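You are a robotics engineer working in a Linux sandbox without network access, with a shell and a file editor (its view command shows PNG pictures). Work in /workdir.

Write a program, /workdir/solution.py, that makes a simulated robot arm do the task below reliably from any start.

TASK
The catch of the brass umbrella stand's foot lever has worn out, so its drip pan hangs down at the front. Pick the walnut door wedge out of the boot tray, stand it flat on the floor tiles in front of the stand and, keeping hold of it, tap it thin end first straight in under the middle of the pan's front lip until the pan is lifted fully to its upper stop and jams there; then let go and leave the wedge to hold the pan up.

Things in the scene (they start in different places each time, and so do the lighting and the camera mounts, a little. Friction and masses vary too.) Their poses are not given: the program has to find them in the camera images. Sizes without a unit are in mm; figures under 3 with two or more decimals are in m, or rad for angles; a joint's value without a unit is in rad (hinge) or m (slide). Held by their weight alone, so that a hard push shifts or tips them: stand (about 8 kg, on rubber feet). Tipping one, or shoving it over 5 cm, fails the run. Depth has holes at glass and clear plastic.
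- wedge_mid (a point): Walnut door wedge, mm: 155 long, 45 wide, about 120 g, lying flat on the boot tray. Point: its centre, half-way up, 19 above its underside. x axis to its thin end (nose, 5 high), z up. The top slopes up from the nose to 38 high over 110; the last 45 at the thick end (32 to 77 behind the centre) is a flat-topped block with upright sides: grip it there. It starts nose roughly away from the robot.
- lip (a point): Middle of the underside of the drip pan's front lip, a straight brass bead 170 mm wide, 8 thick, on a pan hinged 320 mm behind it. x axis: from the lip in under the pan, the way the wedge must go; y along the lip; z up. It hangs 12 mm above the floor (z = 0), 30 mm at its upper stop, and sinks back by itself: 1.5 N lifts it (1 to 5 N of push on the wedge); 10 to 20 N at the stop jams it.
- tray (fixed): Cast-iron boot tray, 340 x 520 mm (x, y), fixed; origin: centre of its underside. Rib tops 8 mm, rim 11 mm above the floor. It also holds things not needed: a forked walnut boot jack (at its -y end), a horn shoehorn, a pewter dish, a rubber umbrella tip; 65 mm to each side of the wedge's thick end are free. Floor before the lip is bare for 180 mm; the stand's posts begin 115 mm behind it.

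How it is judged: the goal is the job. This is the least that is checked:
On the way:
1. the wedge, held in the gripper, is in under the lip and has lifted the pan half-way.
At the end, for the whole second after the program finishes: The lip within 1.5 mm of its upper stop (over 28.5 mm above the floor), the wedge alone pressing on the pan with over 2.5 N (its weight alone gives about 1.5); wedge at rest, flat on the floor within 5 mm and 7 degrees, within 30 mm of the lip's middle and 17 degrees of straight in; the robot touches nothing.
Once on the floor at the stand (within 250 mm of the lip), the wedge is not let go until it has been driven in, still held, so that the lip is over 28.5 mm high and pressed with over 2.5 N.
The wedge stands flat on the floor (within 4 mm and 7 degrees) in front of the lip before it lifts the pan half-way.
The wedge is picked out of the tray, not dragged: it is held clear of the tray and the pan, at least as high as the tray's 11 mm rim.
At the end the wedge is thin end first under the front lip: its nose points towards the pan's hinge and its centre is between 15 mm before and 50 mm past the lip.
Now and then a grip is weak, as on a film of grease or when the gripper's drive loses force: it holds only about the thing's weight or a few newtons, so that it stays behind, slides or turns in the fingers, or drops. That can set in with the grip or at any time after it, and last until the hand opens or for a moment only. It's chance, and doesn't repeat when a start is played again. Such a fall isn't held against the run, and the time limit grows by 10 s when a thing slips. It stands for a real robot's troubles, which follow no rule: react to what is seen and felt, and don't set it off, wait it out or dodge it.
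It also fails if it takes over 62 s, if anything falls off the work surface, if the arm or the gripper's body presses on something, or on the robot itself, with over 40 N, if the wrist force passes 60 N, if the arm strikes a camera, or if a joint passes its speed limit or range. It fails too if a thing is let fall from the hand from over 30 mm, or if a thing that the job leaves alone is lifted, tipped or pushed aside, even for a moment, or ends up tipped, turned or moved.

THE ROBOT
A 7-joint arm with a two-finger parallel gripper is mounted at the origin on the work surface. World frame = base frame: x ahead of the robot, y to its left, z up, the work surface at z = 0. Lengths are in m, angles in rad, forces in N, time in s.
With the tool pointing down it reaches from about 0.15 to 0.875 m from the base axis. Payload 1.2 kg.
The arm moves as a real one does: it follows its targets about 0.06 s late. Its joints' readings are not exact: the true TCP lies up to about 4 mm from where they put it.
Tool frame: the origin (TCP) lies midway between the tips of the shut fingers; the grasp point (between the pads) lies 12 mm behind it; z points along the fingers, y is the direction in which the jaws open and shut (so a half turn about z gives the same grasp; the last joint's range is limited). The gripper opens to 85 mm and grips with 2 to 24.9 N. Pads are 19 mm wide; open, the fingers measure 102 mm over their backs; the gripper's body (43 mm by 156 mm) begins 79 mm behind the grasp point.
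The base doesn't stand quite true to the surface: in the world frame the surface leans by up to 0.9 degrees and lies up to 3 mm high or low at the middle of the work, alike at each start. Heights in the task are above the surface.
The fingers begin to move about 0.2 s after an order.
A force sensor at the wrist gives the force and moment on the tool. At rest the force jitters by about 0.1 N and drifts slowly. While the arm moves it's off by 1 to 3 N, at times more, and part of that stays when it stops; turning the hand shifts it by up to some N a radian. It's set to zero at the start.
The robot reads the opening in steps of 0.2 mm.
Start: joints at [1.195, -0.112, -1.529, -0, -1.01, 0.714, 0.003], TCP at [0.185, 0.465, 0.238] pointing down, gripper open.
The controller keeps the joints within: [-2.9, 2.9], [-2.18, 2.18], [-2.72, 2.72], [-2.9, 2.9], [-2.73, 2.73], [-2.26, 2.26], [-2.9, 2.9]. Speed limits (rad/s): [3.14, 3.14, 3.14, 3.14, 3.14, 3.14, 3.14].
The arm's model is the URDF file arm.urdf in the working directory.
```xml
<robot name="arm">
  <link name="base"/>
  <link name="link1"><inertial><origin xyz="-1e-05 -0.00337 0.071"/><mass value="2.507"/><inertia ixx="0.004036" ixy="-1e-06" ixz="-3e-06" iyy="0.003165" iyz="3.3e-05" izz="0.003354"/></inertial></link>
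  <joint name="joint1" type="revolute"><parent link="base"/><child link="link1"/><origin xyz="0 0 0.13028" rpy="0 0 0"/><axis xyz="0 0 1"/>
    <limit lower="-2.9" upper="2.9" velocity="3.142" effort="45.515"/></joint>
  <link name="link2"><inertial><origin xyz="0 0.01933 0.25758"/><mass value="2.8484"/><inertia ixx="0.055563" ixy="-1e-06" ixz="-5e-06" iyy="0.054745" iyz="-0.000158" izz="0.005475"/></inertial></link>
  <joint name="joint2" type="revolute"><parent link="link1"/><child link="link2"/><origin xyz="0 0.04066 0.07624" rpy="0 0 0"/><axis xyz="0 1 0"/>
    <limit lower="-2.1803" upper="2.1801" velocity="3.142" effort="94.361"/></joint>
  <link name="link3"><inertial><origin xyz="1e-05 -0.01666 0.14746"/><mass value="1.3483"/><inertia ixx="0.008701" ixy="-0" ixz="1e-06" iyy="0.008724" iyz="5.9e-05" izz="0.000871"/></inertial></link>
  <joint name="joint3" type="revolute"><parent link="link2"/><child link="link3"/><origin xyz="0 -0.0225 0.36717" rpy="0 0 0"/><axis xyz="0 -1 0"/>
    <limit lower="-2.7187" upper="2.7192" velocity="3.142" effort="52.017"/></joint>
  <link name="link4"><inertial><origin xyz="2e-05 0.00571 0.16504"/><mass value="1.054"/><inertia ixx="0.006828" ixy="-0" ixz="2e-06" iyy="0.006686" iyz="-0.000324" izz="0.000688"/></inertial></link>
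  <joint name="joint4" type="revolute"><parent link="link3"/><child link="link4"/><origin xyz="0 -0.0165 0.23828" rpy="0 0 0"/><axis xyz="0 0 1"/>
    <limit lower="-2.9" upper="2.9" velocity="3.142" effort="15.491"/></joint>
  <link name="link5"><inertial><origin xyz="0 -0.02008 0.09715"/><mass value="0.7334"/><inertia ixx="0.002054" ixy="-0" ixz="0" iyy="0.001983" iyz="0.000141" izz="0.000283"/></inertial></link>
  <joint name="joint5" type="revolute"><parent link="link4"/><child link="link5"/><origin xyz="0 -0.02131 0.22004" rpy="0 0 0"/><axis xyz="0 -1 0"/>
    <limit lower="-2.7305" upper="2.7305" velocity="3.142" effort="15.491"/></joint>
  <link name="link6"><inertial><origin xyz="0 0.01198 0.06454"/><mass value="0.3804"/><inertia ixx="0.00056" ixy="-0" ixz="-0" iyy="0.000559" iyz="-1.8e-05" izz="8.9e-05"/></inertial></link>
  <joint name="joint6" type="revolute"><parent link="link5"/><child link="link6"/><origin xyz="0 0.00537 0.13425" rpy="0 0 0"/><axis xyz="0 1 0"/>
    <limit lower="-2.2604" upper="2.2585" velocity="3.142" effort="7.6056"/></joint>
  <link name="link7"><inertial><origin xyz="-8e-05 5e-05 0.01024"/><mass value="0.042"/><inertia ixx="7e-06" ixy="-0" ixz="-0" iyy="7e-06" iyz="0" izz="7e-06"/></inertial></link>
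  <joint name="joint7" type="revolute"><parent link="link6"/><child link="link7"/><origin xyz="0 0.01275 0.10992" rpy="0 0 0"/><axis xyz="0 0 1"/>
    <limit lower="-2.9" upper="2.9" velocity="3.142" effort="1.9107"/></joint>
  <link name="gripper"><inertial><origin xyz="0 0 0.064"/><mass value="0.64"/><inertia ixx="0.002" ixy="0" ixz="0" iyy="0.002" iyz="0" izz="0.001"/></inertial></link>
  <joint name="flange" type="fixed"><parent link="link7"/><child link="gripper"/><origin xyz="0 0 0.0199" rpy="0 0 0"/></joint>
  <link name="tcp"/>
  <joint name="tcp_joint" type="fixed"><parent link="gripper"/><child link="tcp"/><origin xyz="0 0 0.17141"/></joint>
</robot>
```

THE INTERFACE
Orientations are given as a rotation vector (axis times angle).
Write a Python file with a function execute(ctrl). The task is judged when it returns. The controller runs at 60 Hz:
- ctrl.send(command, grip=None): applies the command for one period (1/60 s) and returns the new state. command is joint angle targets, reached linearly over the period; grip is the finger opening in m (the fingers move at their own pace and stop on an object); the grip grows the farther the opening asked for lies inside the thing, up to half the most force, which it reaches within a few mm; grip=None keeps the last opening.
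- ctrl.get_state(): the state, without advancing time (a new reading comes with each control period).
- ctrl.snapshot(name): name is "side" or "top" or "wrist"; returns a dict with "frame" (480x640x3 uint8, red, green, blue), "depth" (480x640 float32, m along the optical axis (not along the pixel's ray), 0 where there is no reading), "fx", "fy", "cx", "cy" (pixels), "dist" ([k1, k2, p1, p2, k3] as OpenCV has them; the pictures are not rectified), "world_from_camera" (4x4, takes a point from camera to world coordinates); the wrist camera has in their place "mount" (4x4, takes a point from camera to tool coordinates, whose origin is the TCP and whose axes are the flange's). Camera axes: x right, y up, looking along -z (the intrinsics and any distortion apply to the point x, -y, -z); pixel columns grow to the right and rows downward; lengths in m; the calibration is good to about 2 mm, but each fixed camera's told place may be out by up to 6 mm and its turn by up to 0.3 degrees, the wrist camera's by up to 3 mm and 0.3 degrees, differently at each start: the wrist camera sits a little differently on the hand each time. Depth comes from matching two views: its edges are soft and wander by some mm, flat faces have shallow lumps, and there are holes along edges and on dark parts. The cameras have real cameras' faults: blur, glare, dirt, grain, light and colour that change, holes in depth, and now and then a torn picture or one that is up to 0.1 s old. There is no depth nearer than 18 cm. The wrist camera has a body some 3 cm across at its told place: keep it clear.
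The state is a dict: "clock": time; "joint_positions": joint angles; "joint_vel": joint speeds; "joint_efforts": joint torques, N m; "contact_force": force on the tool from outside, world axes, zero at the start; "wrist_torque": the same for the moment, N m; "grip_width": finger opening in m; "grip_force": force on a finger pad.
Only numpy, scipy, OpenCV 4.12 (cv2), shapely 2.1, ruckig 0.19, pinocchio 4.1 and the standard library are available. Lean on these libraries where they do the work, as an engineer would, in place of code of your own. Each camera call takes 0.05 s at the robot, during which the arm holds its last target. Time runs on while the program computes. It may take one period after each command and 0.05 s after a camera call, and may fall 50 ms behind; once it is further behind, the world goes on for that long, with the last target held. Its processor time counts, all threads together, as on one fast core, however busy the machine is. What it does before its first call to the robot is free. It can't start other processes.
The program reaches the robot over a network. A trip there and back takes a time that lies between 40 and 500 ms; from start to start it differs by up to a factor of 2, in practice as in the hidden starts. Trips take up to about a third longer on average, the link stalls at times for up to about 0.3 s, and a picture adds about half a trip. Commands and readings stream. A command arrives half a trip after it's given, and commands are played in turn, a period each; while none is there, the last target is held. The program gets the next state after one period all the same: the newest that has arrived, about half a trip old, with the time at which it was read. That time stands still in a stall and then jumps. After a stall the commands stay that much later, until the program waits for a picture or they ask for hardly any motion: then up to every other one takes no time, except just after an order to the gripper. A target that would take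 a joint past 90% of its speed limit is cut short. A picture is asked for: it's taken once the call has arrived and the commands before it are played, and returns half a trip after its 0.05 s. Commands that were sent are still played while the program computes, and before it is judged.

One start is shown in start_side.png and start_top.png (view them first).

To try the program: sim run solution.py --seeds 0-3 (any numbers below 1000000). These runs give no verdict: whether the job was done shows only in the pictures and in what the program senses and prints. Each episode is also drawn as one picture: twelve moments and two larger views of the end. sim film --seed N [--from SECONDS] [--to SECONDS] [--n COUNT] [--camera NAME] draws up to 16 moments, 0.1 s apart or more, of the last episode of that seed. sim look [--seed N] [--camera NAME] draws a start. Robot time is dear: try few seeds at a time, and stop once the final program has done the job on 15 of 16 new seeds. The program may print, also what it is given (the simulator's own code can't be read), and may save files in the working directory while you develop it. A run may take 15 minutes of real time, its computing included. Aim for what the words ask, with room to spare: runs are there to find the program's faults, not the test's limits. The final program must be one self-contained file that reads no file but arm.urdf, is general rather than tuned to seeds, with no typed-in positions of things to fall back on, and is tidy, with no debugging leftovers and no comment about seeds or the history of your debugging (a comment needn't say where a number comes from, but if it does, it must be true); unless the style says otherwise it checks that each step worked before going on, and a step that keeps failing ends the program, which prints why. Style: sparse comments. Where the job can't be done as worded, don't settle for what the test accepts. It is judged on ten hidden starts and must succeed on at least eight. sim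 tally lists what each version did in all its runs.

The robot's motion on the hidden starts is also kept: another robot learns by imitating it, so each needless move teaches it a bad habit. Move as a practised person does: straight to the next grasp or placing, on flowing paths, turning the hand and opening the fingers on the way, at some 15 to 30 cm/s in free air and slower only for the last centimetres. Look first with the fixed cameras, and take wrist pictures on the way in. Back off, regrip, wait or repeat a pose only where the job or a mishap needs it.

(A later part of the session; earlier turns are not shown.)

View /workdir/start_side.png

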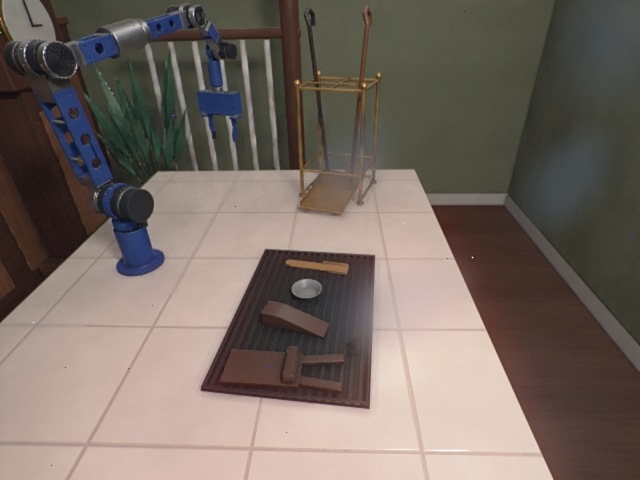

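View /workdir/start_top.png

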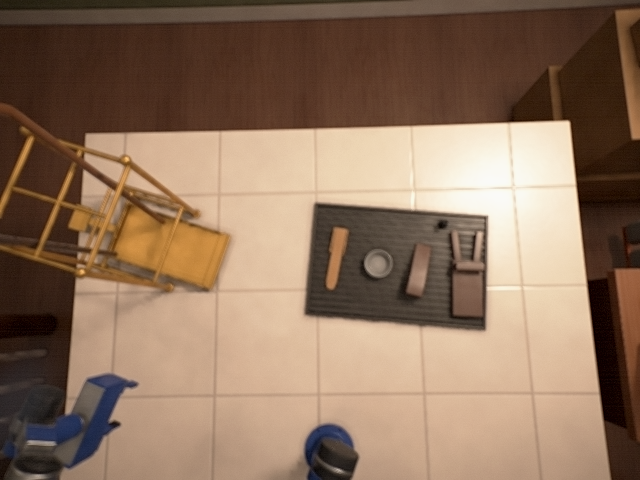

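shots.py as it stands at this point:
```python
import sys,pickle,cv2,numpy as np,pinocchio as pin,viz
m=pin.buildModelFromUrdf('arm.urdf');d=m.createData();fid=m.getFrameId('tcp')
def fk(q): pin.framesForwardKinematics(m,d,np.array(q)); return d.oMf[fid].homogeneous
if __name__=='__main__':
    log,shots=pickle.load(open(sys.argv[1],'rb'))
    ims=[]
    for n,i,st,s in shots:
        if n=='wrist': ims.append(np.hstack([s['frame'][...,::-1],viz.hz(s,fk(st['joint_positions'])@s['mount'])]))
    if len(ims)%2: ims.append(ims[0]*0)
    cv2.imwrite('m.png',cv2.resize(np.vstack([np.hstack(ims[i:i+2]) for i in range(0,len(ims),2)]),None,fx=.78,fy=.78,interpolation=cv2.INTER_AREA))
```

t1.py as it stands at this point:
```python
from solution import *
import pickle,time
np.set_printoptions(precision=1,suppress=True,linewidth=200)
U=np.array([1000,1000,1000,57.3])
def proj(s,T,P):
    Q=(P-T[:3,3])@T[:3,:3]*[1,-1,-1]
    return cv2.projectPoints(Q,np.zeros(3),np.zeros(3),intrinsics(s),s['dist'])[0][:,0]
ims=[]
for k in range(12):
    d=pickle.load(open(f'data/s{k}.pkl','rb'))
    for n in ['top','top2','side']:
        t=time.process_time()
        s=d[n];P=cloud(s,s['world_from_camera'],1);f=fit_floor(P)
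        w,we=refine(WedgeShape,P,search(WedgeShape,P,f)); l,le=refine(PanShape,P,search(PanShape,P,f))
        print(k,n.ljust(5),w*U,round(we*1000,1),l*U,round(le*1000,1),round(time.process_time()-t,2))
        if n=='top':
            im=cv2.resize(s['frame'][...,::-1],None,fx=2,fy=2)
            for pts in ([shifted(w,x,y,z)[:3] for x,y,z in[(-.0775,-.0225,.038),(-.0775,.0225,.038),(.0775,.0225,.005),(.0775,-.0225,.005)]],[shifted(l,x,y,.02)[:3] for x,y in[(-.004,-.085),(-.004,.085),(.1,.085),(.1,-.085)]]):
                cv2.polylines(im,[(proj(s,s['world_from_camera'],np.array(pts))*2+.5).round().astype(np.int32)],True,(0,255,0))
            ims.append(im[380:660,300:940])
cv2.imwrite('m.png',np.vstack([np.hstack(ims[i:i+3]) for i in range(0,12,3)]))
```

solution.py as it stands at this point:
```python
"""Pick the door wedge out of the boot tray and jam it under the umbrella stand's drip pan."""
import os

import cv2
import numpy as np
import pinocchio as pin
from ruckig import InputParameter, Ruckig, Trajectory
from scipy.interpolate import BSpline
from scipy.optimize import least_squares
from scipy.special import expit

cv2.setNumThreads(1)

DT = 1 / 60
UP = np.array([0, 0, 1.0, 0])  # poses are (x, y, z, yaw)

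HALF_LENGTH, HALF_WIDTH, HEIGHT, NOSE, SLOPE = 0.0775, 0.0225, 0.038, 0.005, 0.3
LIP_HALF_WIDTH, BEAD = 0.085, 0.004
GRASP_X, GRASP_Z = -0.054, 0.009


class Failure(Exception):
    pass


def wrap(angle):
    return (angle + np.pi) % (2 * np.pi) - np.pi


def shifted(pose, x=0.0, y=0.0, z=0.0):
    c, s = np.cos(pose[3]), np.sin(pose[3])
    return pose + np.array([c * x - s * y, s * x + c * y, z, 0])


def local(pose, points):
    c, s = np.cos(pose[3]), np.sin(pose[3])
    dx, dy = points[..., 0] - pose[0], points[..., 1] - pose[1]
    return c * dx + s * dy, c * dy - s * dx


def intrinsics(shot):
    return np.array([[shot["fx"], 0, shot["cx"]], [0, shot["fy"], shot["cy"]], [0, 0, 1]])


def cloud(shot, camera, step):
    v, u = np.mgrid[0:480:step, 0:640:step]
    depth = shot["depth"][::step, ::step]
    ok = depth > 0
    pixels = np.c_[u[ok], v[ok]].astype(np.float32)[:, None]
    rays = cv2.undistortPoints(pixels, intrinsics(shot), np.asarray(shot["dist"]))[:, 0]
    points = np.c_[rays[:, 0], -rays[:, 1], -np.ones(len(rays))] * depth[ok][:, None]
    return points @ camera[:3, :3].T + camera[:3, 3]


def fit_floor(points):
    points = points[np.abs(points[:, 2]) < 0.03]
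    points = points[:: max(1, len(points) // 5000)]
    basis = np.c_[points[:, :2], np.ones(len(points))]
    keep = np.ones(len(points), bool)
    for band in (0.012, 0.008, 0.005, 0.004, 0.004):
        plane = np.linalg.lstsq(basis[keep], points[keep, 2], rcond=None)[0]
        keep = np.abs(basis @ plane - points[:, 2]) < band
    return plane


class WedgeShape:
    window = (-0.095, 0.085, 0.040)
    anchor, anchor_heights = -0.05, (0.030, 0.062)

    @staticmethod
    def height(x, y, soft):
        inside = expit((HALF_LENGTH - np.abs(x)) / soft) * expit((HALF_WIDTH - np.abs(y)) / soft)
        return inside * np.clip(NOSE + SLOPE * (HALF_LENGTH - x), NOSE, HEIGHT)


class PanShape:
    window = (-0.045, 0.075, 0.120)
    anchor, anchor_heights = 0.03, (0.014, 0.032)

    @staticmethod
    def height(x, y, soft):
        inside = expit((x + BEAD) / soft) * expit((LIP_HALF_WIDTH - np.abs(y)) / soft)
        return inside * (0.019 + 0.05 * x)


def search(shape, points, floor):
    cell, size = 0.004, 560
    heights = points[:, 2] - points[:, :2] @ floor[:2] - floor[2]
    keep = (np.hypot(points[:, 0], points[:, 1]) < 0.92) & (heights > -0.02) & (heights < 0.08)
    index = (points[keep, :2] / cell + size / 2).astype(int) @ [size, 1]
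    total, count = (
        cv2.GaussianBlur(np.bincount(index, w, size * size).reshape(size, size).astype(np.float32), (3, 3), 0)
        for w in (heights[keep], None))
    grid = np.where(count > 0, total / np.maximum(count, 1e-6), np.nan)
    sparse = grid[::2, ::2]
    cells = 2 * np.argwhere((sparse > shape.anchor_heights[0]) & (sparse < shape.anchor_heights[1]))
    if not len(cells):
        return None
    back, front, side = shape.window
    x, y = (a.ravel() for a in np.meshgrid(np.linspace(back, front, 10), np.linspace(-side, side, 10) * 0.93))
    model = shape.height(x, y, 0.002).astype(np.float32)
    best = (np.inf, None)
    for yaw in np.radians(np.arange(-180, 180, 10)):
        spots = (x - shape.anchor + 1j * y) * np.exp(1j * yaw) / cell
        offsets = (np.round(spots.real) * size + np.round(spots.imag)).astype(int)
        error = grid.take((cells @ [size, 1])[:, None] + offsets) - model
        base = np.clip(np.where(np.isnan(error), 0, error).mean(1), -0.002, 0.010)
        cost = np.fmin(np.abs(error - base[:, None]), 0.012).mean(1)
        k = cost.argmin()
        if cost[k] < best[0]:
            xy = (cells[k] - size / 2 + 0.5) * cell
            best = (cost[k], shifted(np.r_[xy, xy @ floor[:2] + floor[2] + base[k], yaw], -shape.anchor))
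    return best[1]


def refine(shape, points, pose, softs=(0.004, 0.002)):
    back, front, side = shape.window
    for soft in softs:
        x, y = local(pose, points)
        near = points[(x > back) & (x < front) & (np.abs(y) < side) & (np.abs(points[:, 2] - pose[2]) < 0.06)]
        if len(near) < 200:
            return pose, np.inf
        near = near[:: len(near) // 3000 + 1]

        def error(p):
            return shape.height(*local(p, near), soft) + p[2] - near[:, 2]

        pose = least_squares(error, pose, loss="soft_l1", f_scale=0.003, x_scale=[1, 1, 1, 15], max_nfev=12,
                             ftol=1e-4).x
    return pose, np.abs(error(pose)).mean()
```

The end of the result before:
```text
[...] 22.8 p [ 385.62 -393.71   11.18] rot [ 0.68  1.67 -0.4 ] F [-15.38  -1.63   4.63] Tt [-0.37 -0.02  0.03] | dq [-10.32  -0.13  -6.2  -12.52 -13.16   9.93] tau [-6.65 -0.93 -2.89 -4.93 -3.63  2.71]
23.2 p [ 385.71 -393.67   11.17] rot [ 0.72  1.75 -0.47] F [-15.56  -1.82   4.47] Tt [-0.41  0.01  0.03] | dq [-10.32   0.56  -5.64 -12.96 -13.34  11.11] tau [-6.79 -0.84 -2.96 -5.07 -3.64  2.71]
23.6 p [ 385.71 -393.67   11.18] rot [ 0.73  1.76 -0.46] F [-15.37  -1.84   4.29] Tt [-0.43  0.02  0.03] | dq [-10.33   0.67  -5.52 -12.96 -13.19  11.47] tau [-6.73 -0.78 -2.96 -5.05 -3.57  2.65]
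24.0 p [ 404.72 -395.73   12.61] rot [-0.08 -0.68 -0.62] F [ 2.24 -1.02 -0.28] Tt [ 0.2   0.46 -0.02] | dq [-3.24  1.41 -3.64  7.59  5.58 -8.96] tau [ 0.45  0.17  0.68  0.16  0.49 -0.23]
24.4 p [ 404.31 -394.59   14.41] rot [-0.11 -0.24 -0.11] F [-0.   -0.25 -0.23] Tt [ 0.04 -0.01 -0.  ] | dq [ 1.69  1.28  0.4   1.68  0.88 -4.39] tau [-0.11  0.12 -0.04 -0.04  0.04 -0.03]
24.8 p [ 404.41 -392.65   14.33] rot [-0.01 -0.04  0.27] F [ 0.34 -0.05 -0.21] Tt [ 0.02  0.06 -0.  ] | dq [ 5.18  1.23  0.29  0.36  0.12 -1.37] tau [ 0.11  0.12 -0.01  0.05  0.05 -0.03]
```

```bash
cd /workdir; python3 plot.py data/r_88270342.pkl 3 14; python3 - <<'E'
from base import *
from shots import fk
import pickle
log,shots=pickle.load(open('data/r_88270342.pkl','rb'))
n,i,st,s=shots[-1]
P=cloud(s,fk(st['joint_positions'])@s['mount'],1); f=fit_floor(P); h=P[:,2]-P[:,:2]@f[:2]-f[2]
x,y=local(np.array([.4938,.3141,0,np.radians(74.9)]),P)
for a in np.arange(-.08,.06,.004):
    m=(x>a)&(x<a+.004); print(round(a*1000), np.round(np.median(h[m&(abs(y)<.012)])*1000,1), np.round(np.median(h[m&(abs(abs(y)-.05)<.012)])*1000,1))
E
```

View /workdir/p.png

```text
-80 4.2 -0.2
-76 14.1 -0.1
-72 25.0 -0.0
-68 35.6 -0.1
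-64 38.0 -0.1
-60 37.9 -0.1
-56 38.0 -0.0
-52 37.9 -0.1
-48 38.1 0.1
-44 38.2 0.2
-40 38.1 0.0
-36 38.0 0.1
-32 38.0 0.0
-28 38.1 -0.1
-24 38.1 -0.1
-20 37.3 0.0
-16 36.0 0.0
-12 34.8 -0.1
-8 33.6 0.0
-4 33.3 7.3
0 38.1 37.7
4 37.7 37.7
8 35.3 35.4
12 35.1 35.2
16 35.4 35.2
20 35.3 35.2
24 35.4 35.2
28 35.0 35.0
32 33.9 33.8
36 33.8 33.7
40 33.7 33.7
44 33.6 33.7
48 33.6 33.6
52 33.7 33.6
56 33.8 33.7
```

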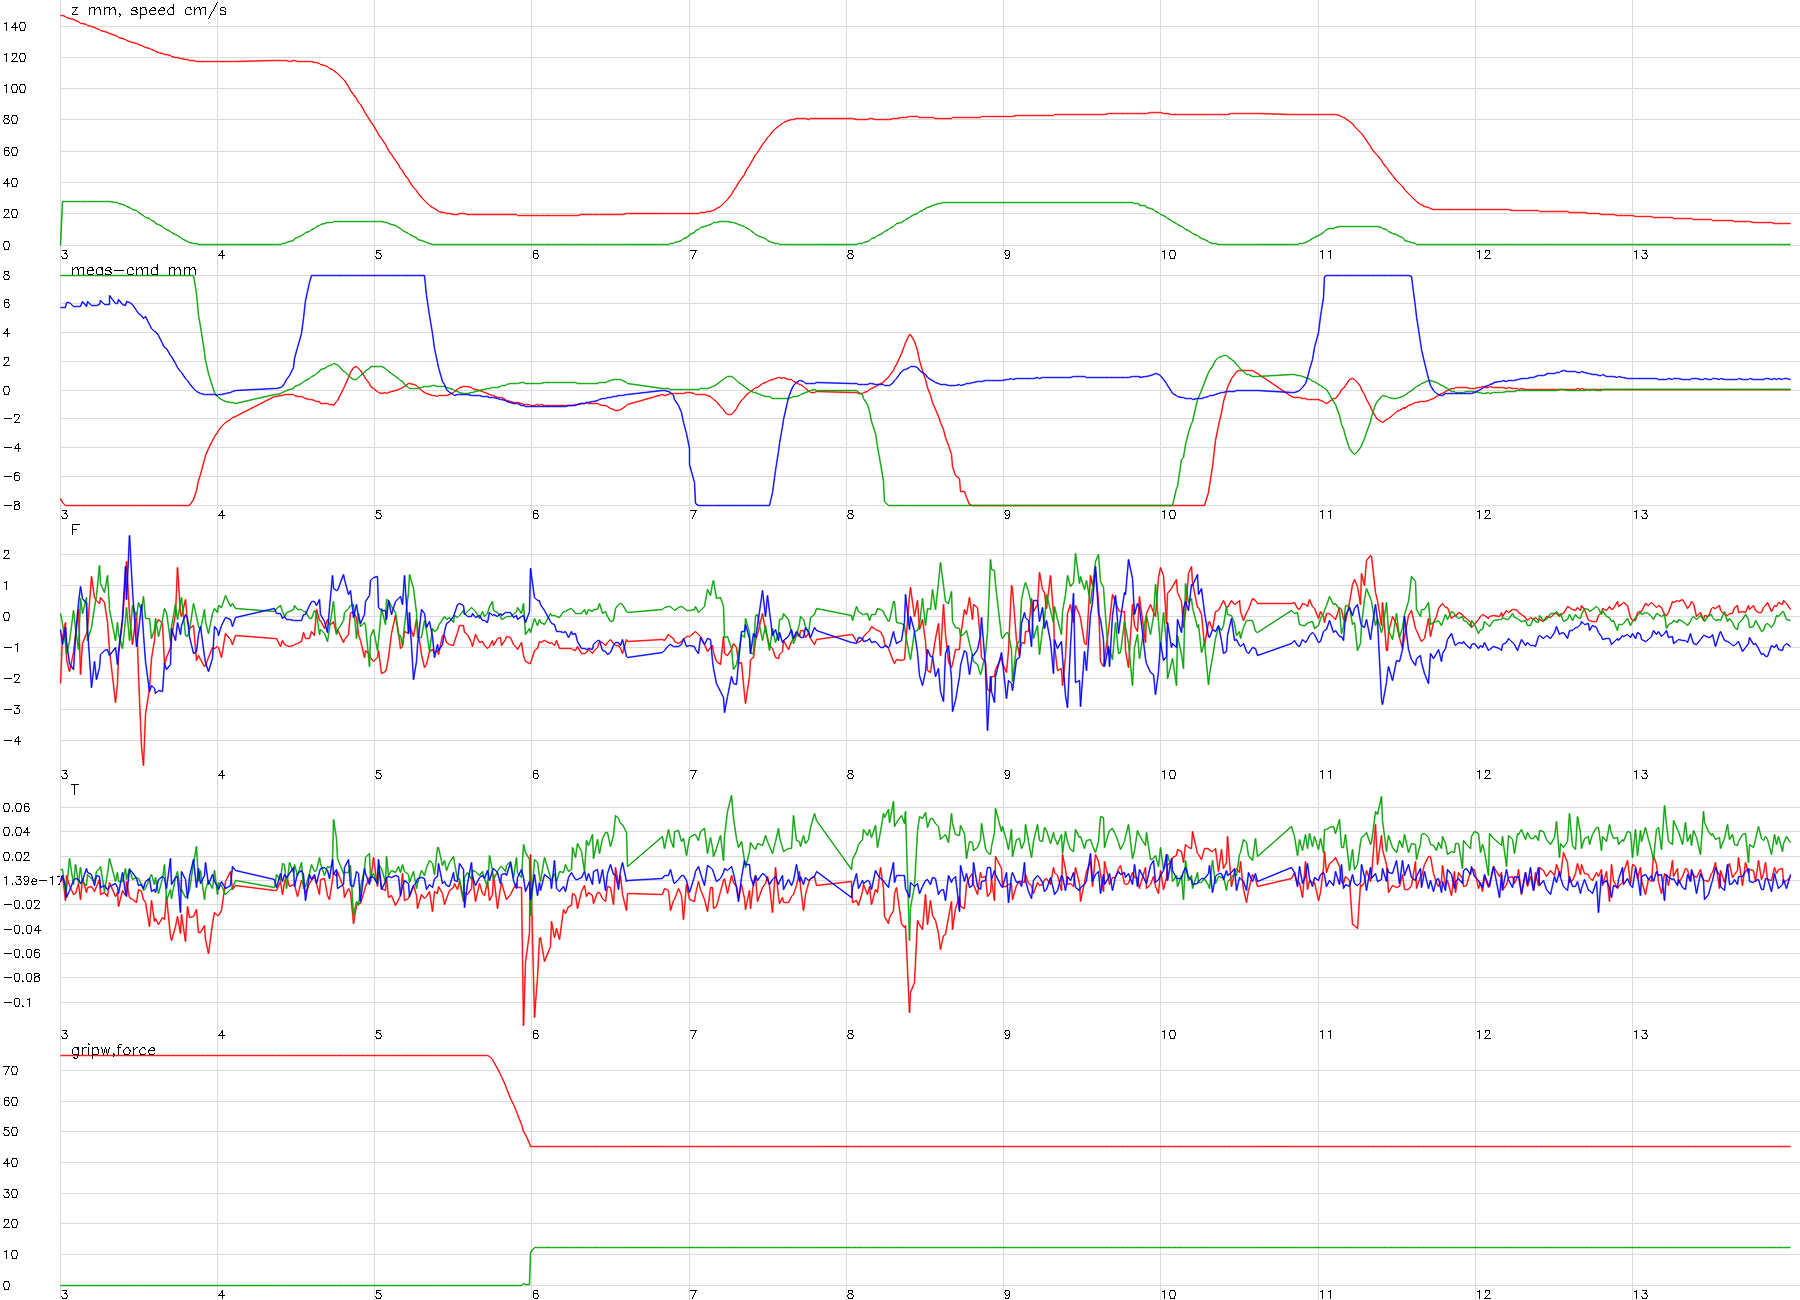

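```bash
cd /workdir; cat > solution.py <<'E'
"""Pick the door wedge out of the boot tray and jam it under the umbrella stand's drip pan.

A pose is (x, y, z, yaw, pitch). The wedge's pose is the centre of its underside, the lip's is
the floor point under its middle, and the hand's is the TCP, heading towards the wrist camera.
"""
from collections import deque

import cv2
import numpy as np
import pinocchio as pin
from ruckig import ControlInterface, InputParameter, Ruckig, Trajectory
from scipy.optimize import least_squares
from scipy.special import expit

cv2.setNumThreads(1)

DT = 1 / 60
UP = np.array([0, 0, 1.0, 0, 0])

HALF_LENGTH, HALF_WIDTH, HEIGHT, NOSE, SLOPE = 0.0775, 0.0225, 0.038, 0.005, 0.3
LIP_HALF_WIDTH, BEAD_RADIUS, RIB_HEIGHT = 0.085, 0.004, 0.008
APRON_AT_STOP = 0.0352  # height of the strip behind the bead when the pan is fully up

GRASP_X, GRASP_Z = -0.057, 0.011  # TCP on the wedge
START_X, JAM_X = -0.098, 0.005  # wedge centre past the lip
LOOK_HEIGHT, LIFT = 0.115, 0.05
OPEN, SHUT = 0.068, 0.030
FIRM_GRIP, FLOOR_PRESS, JAM_PUSH, LEAST_JAM_PUSH, MOST_FORCE = 8.0, 3.0, 13.5, 10.0, 38.0
JOINT_COMPLIANCE = np.array([1.5, 0.8, 1.6, 2.6, 3.7, 3.8, 0.0]) * 1e-3  # rad per N m
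TRIES, LAST_START = 5, 54.0


class Failure(Exception):
    """The job cannot go on."""


class Mishap(Exception):
    """A step went wrong; the hand is open and the wedge can be taken again."""


# Geometry

def wrap(angle):
    return (angle + np.pi) % (2 * np.pi) - np.pi


def rotation(pose):
    return pin.rpy.rpyToMatrix(0.0, float(pose[4]), float(pose[3]))


def along(pose, x=0.0, y=0.0, z=0.0):
    return np.r_[rotation(pose) @ [x, y, z], 0, 0]


def shifted(pose, x=0.0, y=0.0, z=0.0):
    return pose + along(pose, x, y, z)


def local(pose, points):
    return ((points[..., :3] - pose[:3]) @ rotation(pose)).T


def level(pose):
    return np.r_[pose[:4], 0]


# Vision

def cloud(shot, camera, step):
    v, u = np.mgrid[0:480:step, 0:640:step]
    depth = shot["depth"][::step, ::step]
    ok = depth > 0
    if not ok.any():
        return np.empty((0, 3))
    matrix = np.array([[shot["fx"], 0, shot["cx"]], [0, shot["fy"], shot["cy"]], [0, 0, 1]])
    pixels = np.c_[u[ok], v[ok]].astype(np.float32)[:, None]
    rays = cv2.undistortPoints(pixels, matrix, np.asarray(shot["dist"]))[:, 0]
    points = np.c_[rays[:, 0], -rays[:, 1], -np.ones(len(rays))] * depth[ok][:, None]
    return points @ camera[:3, :3].T + camera[:3, 3]


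def fit_floor(points):
    points = points[np.abs(points[:, 2]) < 0.03]
    points = points[:: len(points) // 5000 + 1]
    basis = np.c_[points[:, :2], np.ones(len(points))]
    keep = np.ones(len(points), bool)
    for band in (0.012, 0.008, 0.005, 0.004, 0.004):
        plane = np.linalg.lstsq(basis[keep], points[keep, 2], rcond=None)[0]
        keep = np.abs(basis @ plane - points[:, 2]) < band
    return plane


def above(floor, points):
    return points[..., 2] - points[..., :2] @ floor[:2] - floor[2]


class WedgeShape:
    window = (-0.095, 0.085, 0.040)  # back, front, side
    anchor, anchor_heights = -0.05, (0.030, 0.066)
    highest_base = 0.016

    @staticmethod
    def inside(x, y, soft):
        return expit((HALF_LENGTH - np.abs(x)) / soft) * expit((HALF_WIDTH - np.abs(y)) / soft)

    @staticmethod
    def top(x):
        return np.clip(NOSE + SLOPE * (HALF_LENGTH - x), NOSE, HEIGHT)


class PanShape:
    window = (-0.070, 0.075, 0.135)
    anchor, anchor_heights = 0.03, (0.013, 0.030)
    highest_base = 0.001

    @staticmethod
    def inside(x, y, soft):
        return expit((x + BEAD_RADIUS) / soft) * expit((LIP_HALF_WIDTH - np.abs(y)) / soft)

    @staticmethod
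    def top(x):
        return 0.018 + 0.05 * x


def search(shape, points, floor):
    """Rough pose of the shape: its best match in a height map, over all places and headings."""
    cell, size = 0.004, 560
    heights = above(floor, points)
    keep = (np.hypot(points[:, 0], points[:, 1]) < 0.92) & (heights > -0.02) & (heights < 0.08)
    index = (points[keep, :2] / cell + size / 2).astype(int) @ [size, 1]
    total, count = (
        cv2.GaussianBlur(np.bincount(index, w, size * size).reshape(size, size).astype(np.float32), (3, 3), 0)
        for w in (heights[keep], None))
    grid = np.where(count > 0, total / np.maximum(count, 1e-6), np.nan)
    sparse = grid[::2, ::2]
    cells = 2 * np.argwhere((sparse > shape.anchor_heights[0]) & (sparse < shape.anchor_heights[1]))
    if not len(cells):
        return None
    back, front, side = shape.window
    x, y = (a.ravel() for a in np.meshgrid(np.linspace(back, front, 10), np.linspace(-side, side, 12)))
    model = (shape.inside(x, y, 0.002) * shape.top(x)).astype(np.float32)
    least, best = np.inf, None
    for yaw in np.radians(np.arange(-180, 180, 10)):
        spots = (x - shape.anchor + 1j * y) * np.exp(1j * yaw) / cell
        offsets = (np.round(spots.real) * size + np.round(spots.imag)).astype(int)
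        error = grid.take((cells @ [size, 1])[:, None] + offsets) - model
        base = np.clip(np.where(np.isnan(error), 0, error).mean(1), -0.001, shape.highest_base)
        cost = np.fmin(np.abs(error - base[:, None]), 0.012).mean(1)
        k = cost.argmin()
        if cost[k] < least:
            xy = (cells[k] - size / 2 + 0.5) * cell
            least, best = cost[k], shifted(np.r_[xy, floor @ [*xy, 1] + base[k], yaw, 0], -shape.anchor)
    return best


def refine(shape, points, pose, tolerance, may_tilt=False):
    """The shape fitted to the points near a rough pose, or None if it does not fit there."""
    if pose is None:
        return None
    back, front, side = shape.window
    p = np.r_[level(pose), pose[2]]  # the pose and the height of the ground around it
    leeway = np.array([0.03, 0.03, 0.025, 0.4, 0.35 if may_tilt else 0.002, 0.03])
    bounds = (p - leeway, p + leeway)

    def error(p, near):
        x, y, z = local(p, near)
        inside = shape.inside(x, y, soft)
        return inside * (shape.top(x) - z) + (1 - inside) * (p[5] - near[:, 2])

    for soft in (0.004, 0.002):
        x, y, z = local(p, points)
        near = points[(x > back) & (x < front) & (np.abs(y) < side) & (np.abs(z) < 0.065)]
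        if len(near) < 300:
            return None
        fit = least_squares(error, p, args=(near[:: len(near) // 3000 + 1],), bounds=bounds, loss="soft_l1",
                            f_scale=0.002, x_scale=[1, 1, 1, 15, 15, 1], max_nfev=15, ftol=1e-4)
        p = fit.x
    x, y, _ = local(p, near)
    seen = (np.abs(x - shape.anchor) < 0.02) & (shape.inside(x, y, soft) > 0.5)
    return p[:5] if np.abs(fit.fun).mean() < tolerance and seen.sum() > 50 else None


# Motion

class Stroke:
    """A straight, jerk-limited displacement. Strokes that overlap in time add up to a rounded path."""

    def __init__(self, displacement, speed):
        length = max(np.linalg.norm(displacement * [1, 1, 1, 0.18, 0.3]), 1e-6)
        self.direction = displacement / length
        self.request = InputParameter(1)
        self.request.target_position = [length]
        self.request.max_velocity, self.request.max_acceleration, self.request.max_jerk = [speed], [0.7], [5.0]
        self.state = ([0.0], [0.0], [0.0])
        self.plan()

    def plan(self):
        request = self.request
        request.current_position, request.current_velocity, request.current_acceleration = self.state
        self.trajectory = Trajectory(1)
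        Ruckig(1).calculate(request, self.trajectory)
        self.time_left = self.trajectory.duration

    def brake(self):
        self.request.control_interface = ControlInterface.Velocity
        self.request.max_acceleration, self.request.max_jerk = [1.5], [20.0]
        self.plan()

    def remainder(self):
        return self.direction * (self.trajectory.at_time(self.trajectory.duration)[0][0] - self.state[0][0])

    def advance(self):
        before = self.state[0][0]
        self.time_left = max(self.time_left - DT, 0)
        self.state = self.trajectory.at_time(self.trajectory.duration - self.time_left)
        return self.direction * (self.state[0][0] - before)


class Arm:
    def __init__(self, ctrl):
        self.model = pin.buildModelFromUrdf("arm.urdf")
        self.data = self.model.createData()
        self.frame = self.model.getFrameId("tcp")
        self.ctrl = ctrl
        self.state = ctrl.get_state()
        self.history = deque([self.state], 60)
        self.stale = 0
        self.q = np.array(self.state["joint_positions"])
        self.rest = self.q.copy()
        self.pose = self.measured()
        self.strokes = []
        self.grip = None

    def tool(self, q):
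        pin.framesForwardKinematics(self.model, self.data, np.asarray(q))
        return self.data.oMf[self.frame].homogeneous

    def jacobian(self):
        return pin.computeFrameJacobian(self.model, self.data, self.q, self.frame, pin.LOCAL_WORLD_ALIGNED)

    def measured(self):
        tool = self.tool(self.state["joint_positions"])
        return np.r_[tool[:3, 3], np.arctan2(-tool[0, 1], tool[1, 1]), np.arcsin(tool[2, 0])]

    def felt(self, key="contact_force", count=3):
        """Mean of the latest wrist readings: ahead, left, up."""
        return np.mean([s[key] for s in list(self.history)[-count:]], 0) @ rotation(level(self.pose))

    def goal(self):
        return self.pose + sum(s.remainder() for s in self.strokes)

    def step(self, nudge=0.0, load=0.0):
        """One period. Under a push of `load`, the joints are set so that the hand yields only straight back."""
        self.pose = self.pose + nudge + sum(s.advance() for s in self.strokes)
        self.strokes = [s for s in self.strokes if s.time_left > 0]
        axes = rotation(self.pose)
        levers = axes[:, 0] @ self.jacobian()[:3]
        windup = JOINT_COMPLIANCE * levers * load
        position = self.pose[:3] - axes[:, 0] * (levers @ windup)
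        for pull in (0.01, 0.0):
            bias = pull * (self.rest - self.q) * [0, 0, 0, 1, 1, 1, 0]
            tool, jacobian = self.tool(self.q), self.jacobian()
            error = np.r_[position - tool[:3, 3], pin.log3((axes * [-1, 1, -1]) @ tool[:3, :3].T)]
            self.q = self.q + bias + jacobian.T @ np.linalg.solve(
                jacobian @ jacobian.T + 1e-5 * np.eye(6), error - jacobian @ bias)
        if np.any(np.abs(self.q) > self.model.upperPositionLimit - 0.03) or np.abs(error).max() > 0.005:
            raise Failure("the hand cannot reach where it has to go")
        self.state = self.ctrl.send(self.q + windup, self.grip)
        self.stale += 1
        if self.state["clock"] > self.history[-1]["clock"]:
            self.history.append(self.state)
            self.stale = 0
        if np.linalg.norm(self.felt()) > MOST_FORCE:
            raise Failure("the hand ran into something")

    def wait(self, seconds, until=lambda: False):
        for _ in range(round(seconds / DT)):
            self.step()
            if until():
                return True
        return False

    def finish(self, lead=0.0, until=lambda: False):
        """Play the strokes to `lead` seconds before their end. True if `until` came first."""
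        while any(s.time_left > lead for s in self.strokes):
            self.step()
            if until():
                return True
        return False

    def start(self, target, speed=0.28):
        bearing = np.arctan2(target[1], target[0])
        target = np.r_[target[:3], bearing + wrap(target[3] - bearing), target[4]]
        self.strokes.append(Stroke(target - self.goal(), speed))

    def move(self, target, speed=0.28, lead=0.0, until=lambda: False):
        self.start(target, speed)
        return self.finish(lead, until)

    def stop(self):
        for stroke in self.strokes:
            stroke.brake()
        self.finish()

    def is_empty(self):
        return self.state["grip_width"] < 2 * HALF_WIDTH - 0.005

    def is_firm(self):
        return self.state["grip_force"] > FIRM_GRIP and abs(self.state["grip_width"] - 2 * HALF_WIDTH) < 0.002

    def open(self):
        self.grip = OPEN
        if not self.wait(2.5, lambda: self.state["grip_width"] > 2 * HALF_WIDTH + 0.006):
            raise Failure("the fingers do not open")

    def wrist_cloud(self):
        self.wait(0.1)
        shot = self.ctrl.snapshot("wrist")
        return cloud(shot, self.tool(self.ctrl.get_state()["joint_positions"]) @ shot["mount"], 3)

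    def top_cloud(self):
        shot = self.ctrl.snapshot("top")
        return cloud(shot, shot["world_from_camera"], 1)


# The job

class Job:
    def __init__(self, ctrl):
        self.arm = Arm(ctrl)
        self.home = self.arm.pose
        self.floor = self.wedge = self.lip = None
        self.registered = False
        self.idle_force = self.idle_moment = np.zeros(3)

    def run(self):
        self.survey()
        for _ in range(TRIES):
            try:
                self.locate()
                self.grasp()
                if not self.nose_is_in():
                    self.lift()
                    self.carry()
                    self.set_down()
                self.drive()
                self.withdraw()
                return
            except Mishap as mishap:
                print(f"{self.arm.state['clock']:.1f} s: {mishap}")
                if self.arm.state["clock"] > LAST_START:
                    raise Failure("no time is left for another try")
        raise Failure(f"{TRIES} tries went wrong")

    def survey(self):
        for _ in range(3):
            points = np.vstack([self.arm.top_cloud(), self.arm.top_cloud()])
            self.floor = fit_floor(points)
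            self.wedge, self.lip = (refine(shape, points, search(shape, points, self.floor), 0.0055)
                                    for shape in (WedgeShape, PanShape))
            if self.wedge is not None and self.lip is not None:
                self.lip = level(self.lip) - UP * above(self.floor, self.lip)
                return
        raise Failure("the top camera does not show both the wedge and the pan")

    def off_stand(self, points):
        x, y, _ = local(self.lip, points)
        return points[(x < -0.012) | (np.abs(y) > np.where(x < 0.08, 0.10, 0.16))]

    def nose_is_in(self):
        x, y, _ = local(self.lip, shifted(self.wedge, HALF_LENGTH))
        return x > -BEAD_RADIUS and abs(y) < 0.025 and abs(wrap(self.wedge[3] - self.lip[3])) < 0.2

    def locate(self):
        """Go over the wedge and measure it with the wrist camera."""
        arm = self.arm
        arm.grip = OPEN
        for _ in range(4):
            arm.move(shifted(level(self.wedge), GRASP_X - 0.008, 0, LOOK_HEIGHT))
            seen = self.wrist_look()
            if seen is None:
                seen = self.wrist_look()
            if seen is None:
                self.wedge = self.find_from_top()
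                continue
            offset, turn = seen[:2] - self.wedge[:2], wrap(seen[3] - self.wedge[3])
            self.wedge = seen
            if np.linalg.norm(offset) < 0.025 and abs(turn) < 0.3:
                if not self.registered:
                    # The top camera misplaces the lip about as it did the wedge.
                    self.lip = self.lip + np.r_[offset, above(self.floor, seen) - RIB_HEIGHT, 0, 0]
                    self.registered = True
                return
        raise Failure("the wrist camera cannot make out the wedge lying right way up")

    def wrist_look(self):
        points = self.off_stand(self.arm.wrist_cloud())
        seen = refine(WedgeShape, points, self.wedge, 0.003, may_tilt=True)
        if seen is None:
            seen = refine(WedgeShape, points, search(WedgeShape, points, self.floor), 0.004, may_tilt=True)
        return seen

    def find_from_top(self):
        arm = self.arm
        for aside in (0.0, 0.5, 1.0):
            arm.move(arm.pose + aside * (self.home - arm.pose))
            points = self.off_stand(arm.top_cloud())
            seen = refine(WedgeShape, points, search(WedgeShape, points, self.floor), 0.0055, may_tilt=True)
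            if seen is not None:
                return seen
        raise Failure("the wedge is out of sight or has fallen over")

    def let_go(self, reason, back=0.0):
        """Open, start rising, and report a mishap. The wedge is expected `back` behind its place in the hand."""
        arm = self.arm
        arm.open()
        self.wedge = shifted(level(arm.pose), -GRASP_X - back)
        self.wedge[2] = self.lip[2] + RIB_HEIGHT
        arm.move(arm.pose + UP * (self.wedge[2] + LOOK_HEIGHT - arm.pose[2]), lead=0.25)
        raise Mishap(reason)

    def grasp(self):
        arm = self.arm
        target = shifted(self.wedge, GRASP_X, 0, GRASP_Z)
        self.idle_force = arm.felt()

        def blocked():
            return arm.felt()[2] - self.idle_force[2] > 8

        arm.move(shifted(target, z=LOOK_HEIGHT - GRASP_Z), lead=0.55)
        hit = arm.move(target, 0.18, lead=0.15, until=blocked)
        self.idle_moment = arm.felt("wrist_torque", 30)
        if not hit:
            arm.grip = SHUT
            hit = arm.finish(until=blocked)
        if hit:
            arm.stop()
            self.let_go("a finger landed on something")
        self.idle_force = arm.felt(count=20)
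        if arm.wait(1.2, arm.is_firm):
            return
        print(f"{arm.state['clock']:.1f} s: the grip is not firm, closing again")
        arm.open()
        arm.grip = SHUT
        if not arm.wait(1.5, arm.is_firm):
            self.let_go("the fingers did not get a firm grip")

    def lift(self):
        """Lift straight up. A wedge held level weighs on the wrist with its nose; if that is not felt, look."""
        arm = self.arm
        grasp = arm.pose
        arm.move(level(grasp) + UP * LIFT, 0.12, until=lambda: arm.measured()[2] > grasp[2] + 0.004)
        arm.wait(0.2)
        if arm.is_firm() and arm.felt("wrist_torque", 12)[1] - self.idle_moment[1] > 0.025:
            return
        if arm.is_firm():
            arm.finish()
            if self.looks_level() and arm.is_firm():
                return
        arm.stop()
        if not arm.is_empty():
            arm.move(grasp + UP * 0.004, 0.1, until=lambda: arm.felt()[2] - self.idle_force[2] > 5)
            arm.stop()
        self.let_go("the wedge slipped as it was lifted")

    def looks_level(self):
        # Held level, the wedge is too near for depth and blanks this patch of the wrist picture.
        depth = self.arm.ctrl.snapshot("wrist")["depth"]
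        return np.mean(depth[20:100, 150:300] > 0) < 0.05

    def carry(self):
        arm = self.arm
        hover = shifted(self.lip, START_X + GRASP_X, 0, GRASP_Z + 0.005)
        over = hover + UP * (arm.goal()[2] - hover[2])
        if (arm.finish(0.3, arm.is_empty) or arm.move(over, lead=0.5, until=arm.is_empty)
                or arm.move(hover, 0.12, lead=0.1, until=arm.is_empty)):
            arm.stop()
            self.let_go("the wedge dropped on the way")

    def set_down(self):
        arm = self.arm
        self.idle_force = np.median([s["contact_force"] for s in arm.history], 0) @ rotation(arm.pose)
        for _ in range(180):
            height = arm.measured()[2]
            if not arm.strokes and arm.felt()[2] - self.idle_force[2] > FLOOR_PRESS:
                return
            if height < self.lip[2] + 0.003:
                break
            arm.step(-UP * 0.018 * DT * (height - arm.pose[2] < 0.0025))
        self.regrip_aside("the wedge gave way as it was stood on the floor", back=0.0)

    def drive(self):
        """Slide the wedge in, pressing it lightly on the floor, until the pan's stop resists."""
        arm = self.arm
        floor_height = arm.measured()[2]
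        speed = load = peak = 0.0
        for _ in range(480):
            force, hand = arm.felt() - self.idle_force, arm.measured()
            push = -force[0]
            peak = max(peak, push)
            reached, aimed = (local(self.lip, pose)[0] - GRASP_X for pose in (hand, arm.pose))
            if push > JAM_PUSH or reached > JAM_X + 0.02 or arm.is_empty():
                break
            creep = np.clip(0.003 * (JAM_PUSH - push), 0.008, 0.025)
            wanted = creep if push > 7 else np.clip(4 * (JAM_X - aimed), creep, 0.08)
            speed += np.clip((wanted if arm.stale < 4 else 0) - speed, -0.4 * DT, 0.3 * DT)
            load += 0.3 * (max(push - 1.5, 0) - load)
            height = max(hand[2], floor_height - 0.003) + 0.00025 * np.clip(force[2] - FLOOR_PRESS, -6, 6)
            arm.step(along(arm.pose, speed * DT, 0, (height - arm.pose[2]) * DT / 0.25), load)
        jammed = peak > LEAST_JAM_PUSH and reached > JAM_X - 0.035
        self.ease_off(load, release=jammed)
        if not jammed:
            self.regrip_aside(f"no jam: {peak:.0f} N at {1000 * (reached - JAM_X):+.0f} mm from the stop", back=0.04)
        print(f"{arm.state['clock']:.1f} s: jammed with {peak:.0f} N")

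    def ease_off(self, load, release):
        """Take the spring out of the arm, so that the hand does not jump forward when it opens."""
        arm = self.arm
        arm.step(load=load)
        slack = max(-local(arm.pose, arm.measured())[0] - 0.002, 0)
        shares = (1 - np.cos(np.linspace(0, np.pi, 21))) / 2
        for done, share in zip(shares[1:], np.diff(shares)):
            if release and done > 0.8:
                arm.grip = OPEN
            arm.step(along(arm.pose, -slack * share), load * (1 - done))

    def regrip_aside(self, reason, back):
        """The wedge may not be let go at the stand, so slide it out and away over the floor first."""
        arm = self.arm
        height = arm.measured()[2] - self.lip[2]
        out = shifted(self.lip, START_X + GRASP_X, 0, height + 0.001)
        side = np.sign(local(self.lip, np.zeros(3))[1])
        if (arm.is_empty() or arm.move(out, 0.12, lead=0.15, until=arm.is_empty)
                or arm.move(shifted(out, 0, 0.27 * side, 0.004), 0.2, until=arm.is_empty)):
            arm.stop()
            back = 0.0
        self.let_go(reason, back)

    def withdraw(self):
        arm = self.arm
        arm.open()
        self.wedge = shifted(arm.pose, -GRASP_X, 0, -GRASP_Z)
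        arm.move(arm.pose + UP * (LOOK_HEIGHT - GRASP_Z), 0.22)
        for _ in range(2):
            points = arm.wrist_cloud()
            x, y, _ = local(self.lip, points)
            apron = points[(x > 0.006) & (x < 0.026) & (np.abs(y) < 0.06)]
            sag = APRON_AT_STOP - np.median(above(fit_floor(points), apron)) if len(apron) > 50 else np.inf
            if abs(sag) < 0.0015:
                print(f"{arm.state['clock']:.1f} s: done, the lip stays {30 - 1000 * sag:.1f} mm above the floor")
                return
        if np.isinf(sag):
            raise Failure("the wedge is in, but the pan cannot be seen to check it")
        raise Mishap(f"the pan is {1000 * sag:.1f} mm short of its stop")


def execute(ctrl):
    try:
        Job(ctrl).run()
    except Failure as failure:
        print(f"Stopped: {failure}")
E
cat > t1.py <<'E'
from solution import *
import pickle,time
np.set_printoptions(precision=1,suppress=True,linewidth=200)
U=np.array([1000,1000,1000,57.3,57.3])
import solution
ls=solution.least_squares;last=[0]
def L(*a,**k):
    r=ls(*a,**k);last[0]=round(1000*np.abs(r.fun).mean(),1);return r
solution.least_squares=L
for k in range(12):
    d=pickle.load(open(f'data/s{k}.pkl','rb'))
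    t=time.process_time()
    P=np.vstack([cloud(d[n],d[n]['world_from_camera'],1) for n in('top','top2')]);f=fit_floor(P)
    o=[]
    for S in (WedgeShape,PanShape):
        w=refine(S,P,search(S,P,f),.0055); o+=[w*U,last[0]]
    t=time.process_time()-t
    for S,w in ((WedgeShape,o[0]/U),(PanShape,o[2]/U)):
        Q=P[np.linalg.norm(P[:,:2]-shifted(w,S.anchor)[:2],axis=1)>(.05 if S is WedgeShape else .12)]
        w=refine(S,Q,search(S,Q,f),1,S is WedgeShape); o+=[None if w is None else (w*U)[:2],last[0]]
    print(k,*o,round(t,2))
E
OMP_NUM_THREADS=1 OPENBLAS_NUM_THREADS=1 python3 t1.py
```

```text
0 [ 564.6 -154.9    4.9   -4.     0.1] 3.4 [550.1 301.3  -3.7  55.9   0.1] 2.8 [ 544.2 -402.8] 6.2 [ 489.  -460.5] 4.8 0.19
1 [ 559.7 -298.7    7.2    5.2   -0.1] 3.6 [486.7 325.3   1.9  73.2  -0.1] 2.8 [ 582.  -459.8] 7.4 [ 495.4 -483.7] 4.4 0.16
2 [559.  -40.2   9.6  -3.6  -0.1] 3.3 [515.7 298.9   0.9  60.5  -0.1] 3.0 [ 541.7 -401.1] 7.0 [ 436.7 -454.9] 4.7 0.15
3 [ 493.1 -296.1    3.9    8.7    0.1] 4.1 [491.4 297.2  -7.7  73.1  -0.1] 2.9 [ 533.2 -468. ] 7.6 [ 441. -485.] 4.4 0.16
4 [556.4 -53.8  10.8  -8.4   0.1] 3.2 [572.5 310.6   1.2  57.9   0.1] 2.9 [ 565.2 -456.9] 7.5 [ 444.7 -472.7] 5.1 0.16
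5 [ 488.1 -292.9    6.3    0.3    0.1] 3.9 [564.4 322.4  -2.3  69.8   0.1] 2.9 [ 500.8 -469.9] 6.9 [ 380.7 -460.4] 4.9 0.16
6 [504.  -55.6  11.   10.4   0.1] 3.3 [562.7 317.8   1.9  72.7   0.1] 3.0 [ 556.8 -396.6] 6.3 [ 473.  -486.3] 5.1 0.15
7 [485.8 -40.9   1.4  10.9   0.1] 3.5 [544.9 331.1  -8.2  66.   -0.1] 2.9 [ 598.  -444.5] 7.7 [ 457.  -466.8] 5.1 0.17
8 [ 539.8 -296.4   11.    -5.8    0.1] 3.6 [515.5 332.7   3.2  79.1  -0.1] 2.9 [ 566.  -460.2] 7.3 [ 460.7 -482.4] 4.7 0.16
9 [ 504.3 -179.8    3.1   -7.6   -0.1] 3.5 [549.7 313.7  -8.1  65.2   0.1] 3.0 [ 542.4 -186.1] 3.2 [ 412.7 -490.6] 5.1 0.16
10 [ 524.2 -304.7    6.6   17.8   -0.1] 3.3 [578.9 296.9   0.4  60.7  -0.1] 2.8 [ 581.2 -457.5] 6.4 [ 476.7 -489.8] 4.7 0.16
11 [541.8 -39.4   6.5   1.9  -0.1] 3.4 [485.7 311.   -1.3  56.    0.1] 2.9 [ 533.2 -452.5] 6.7 [ 372.8 -419.3] 4.5 0.15
```

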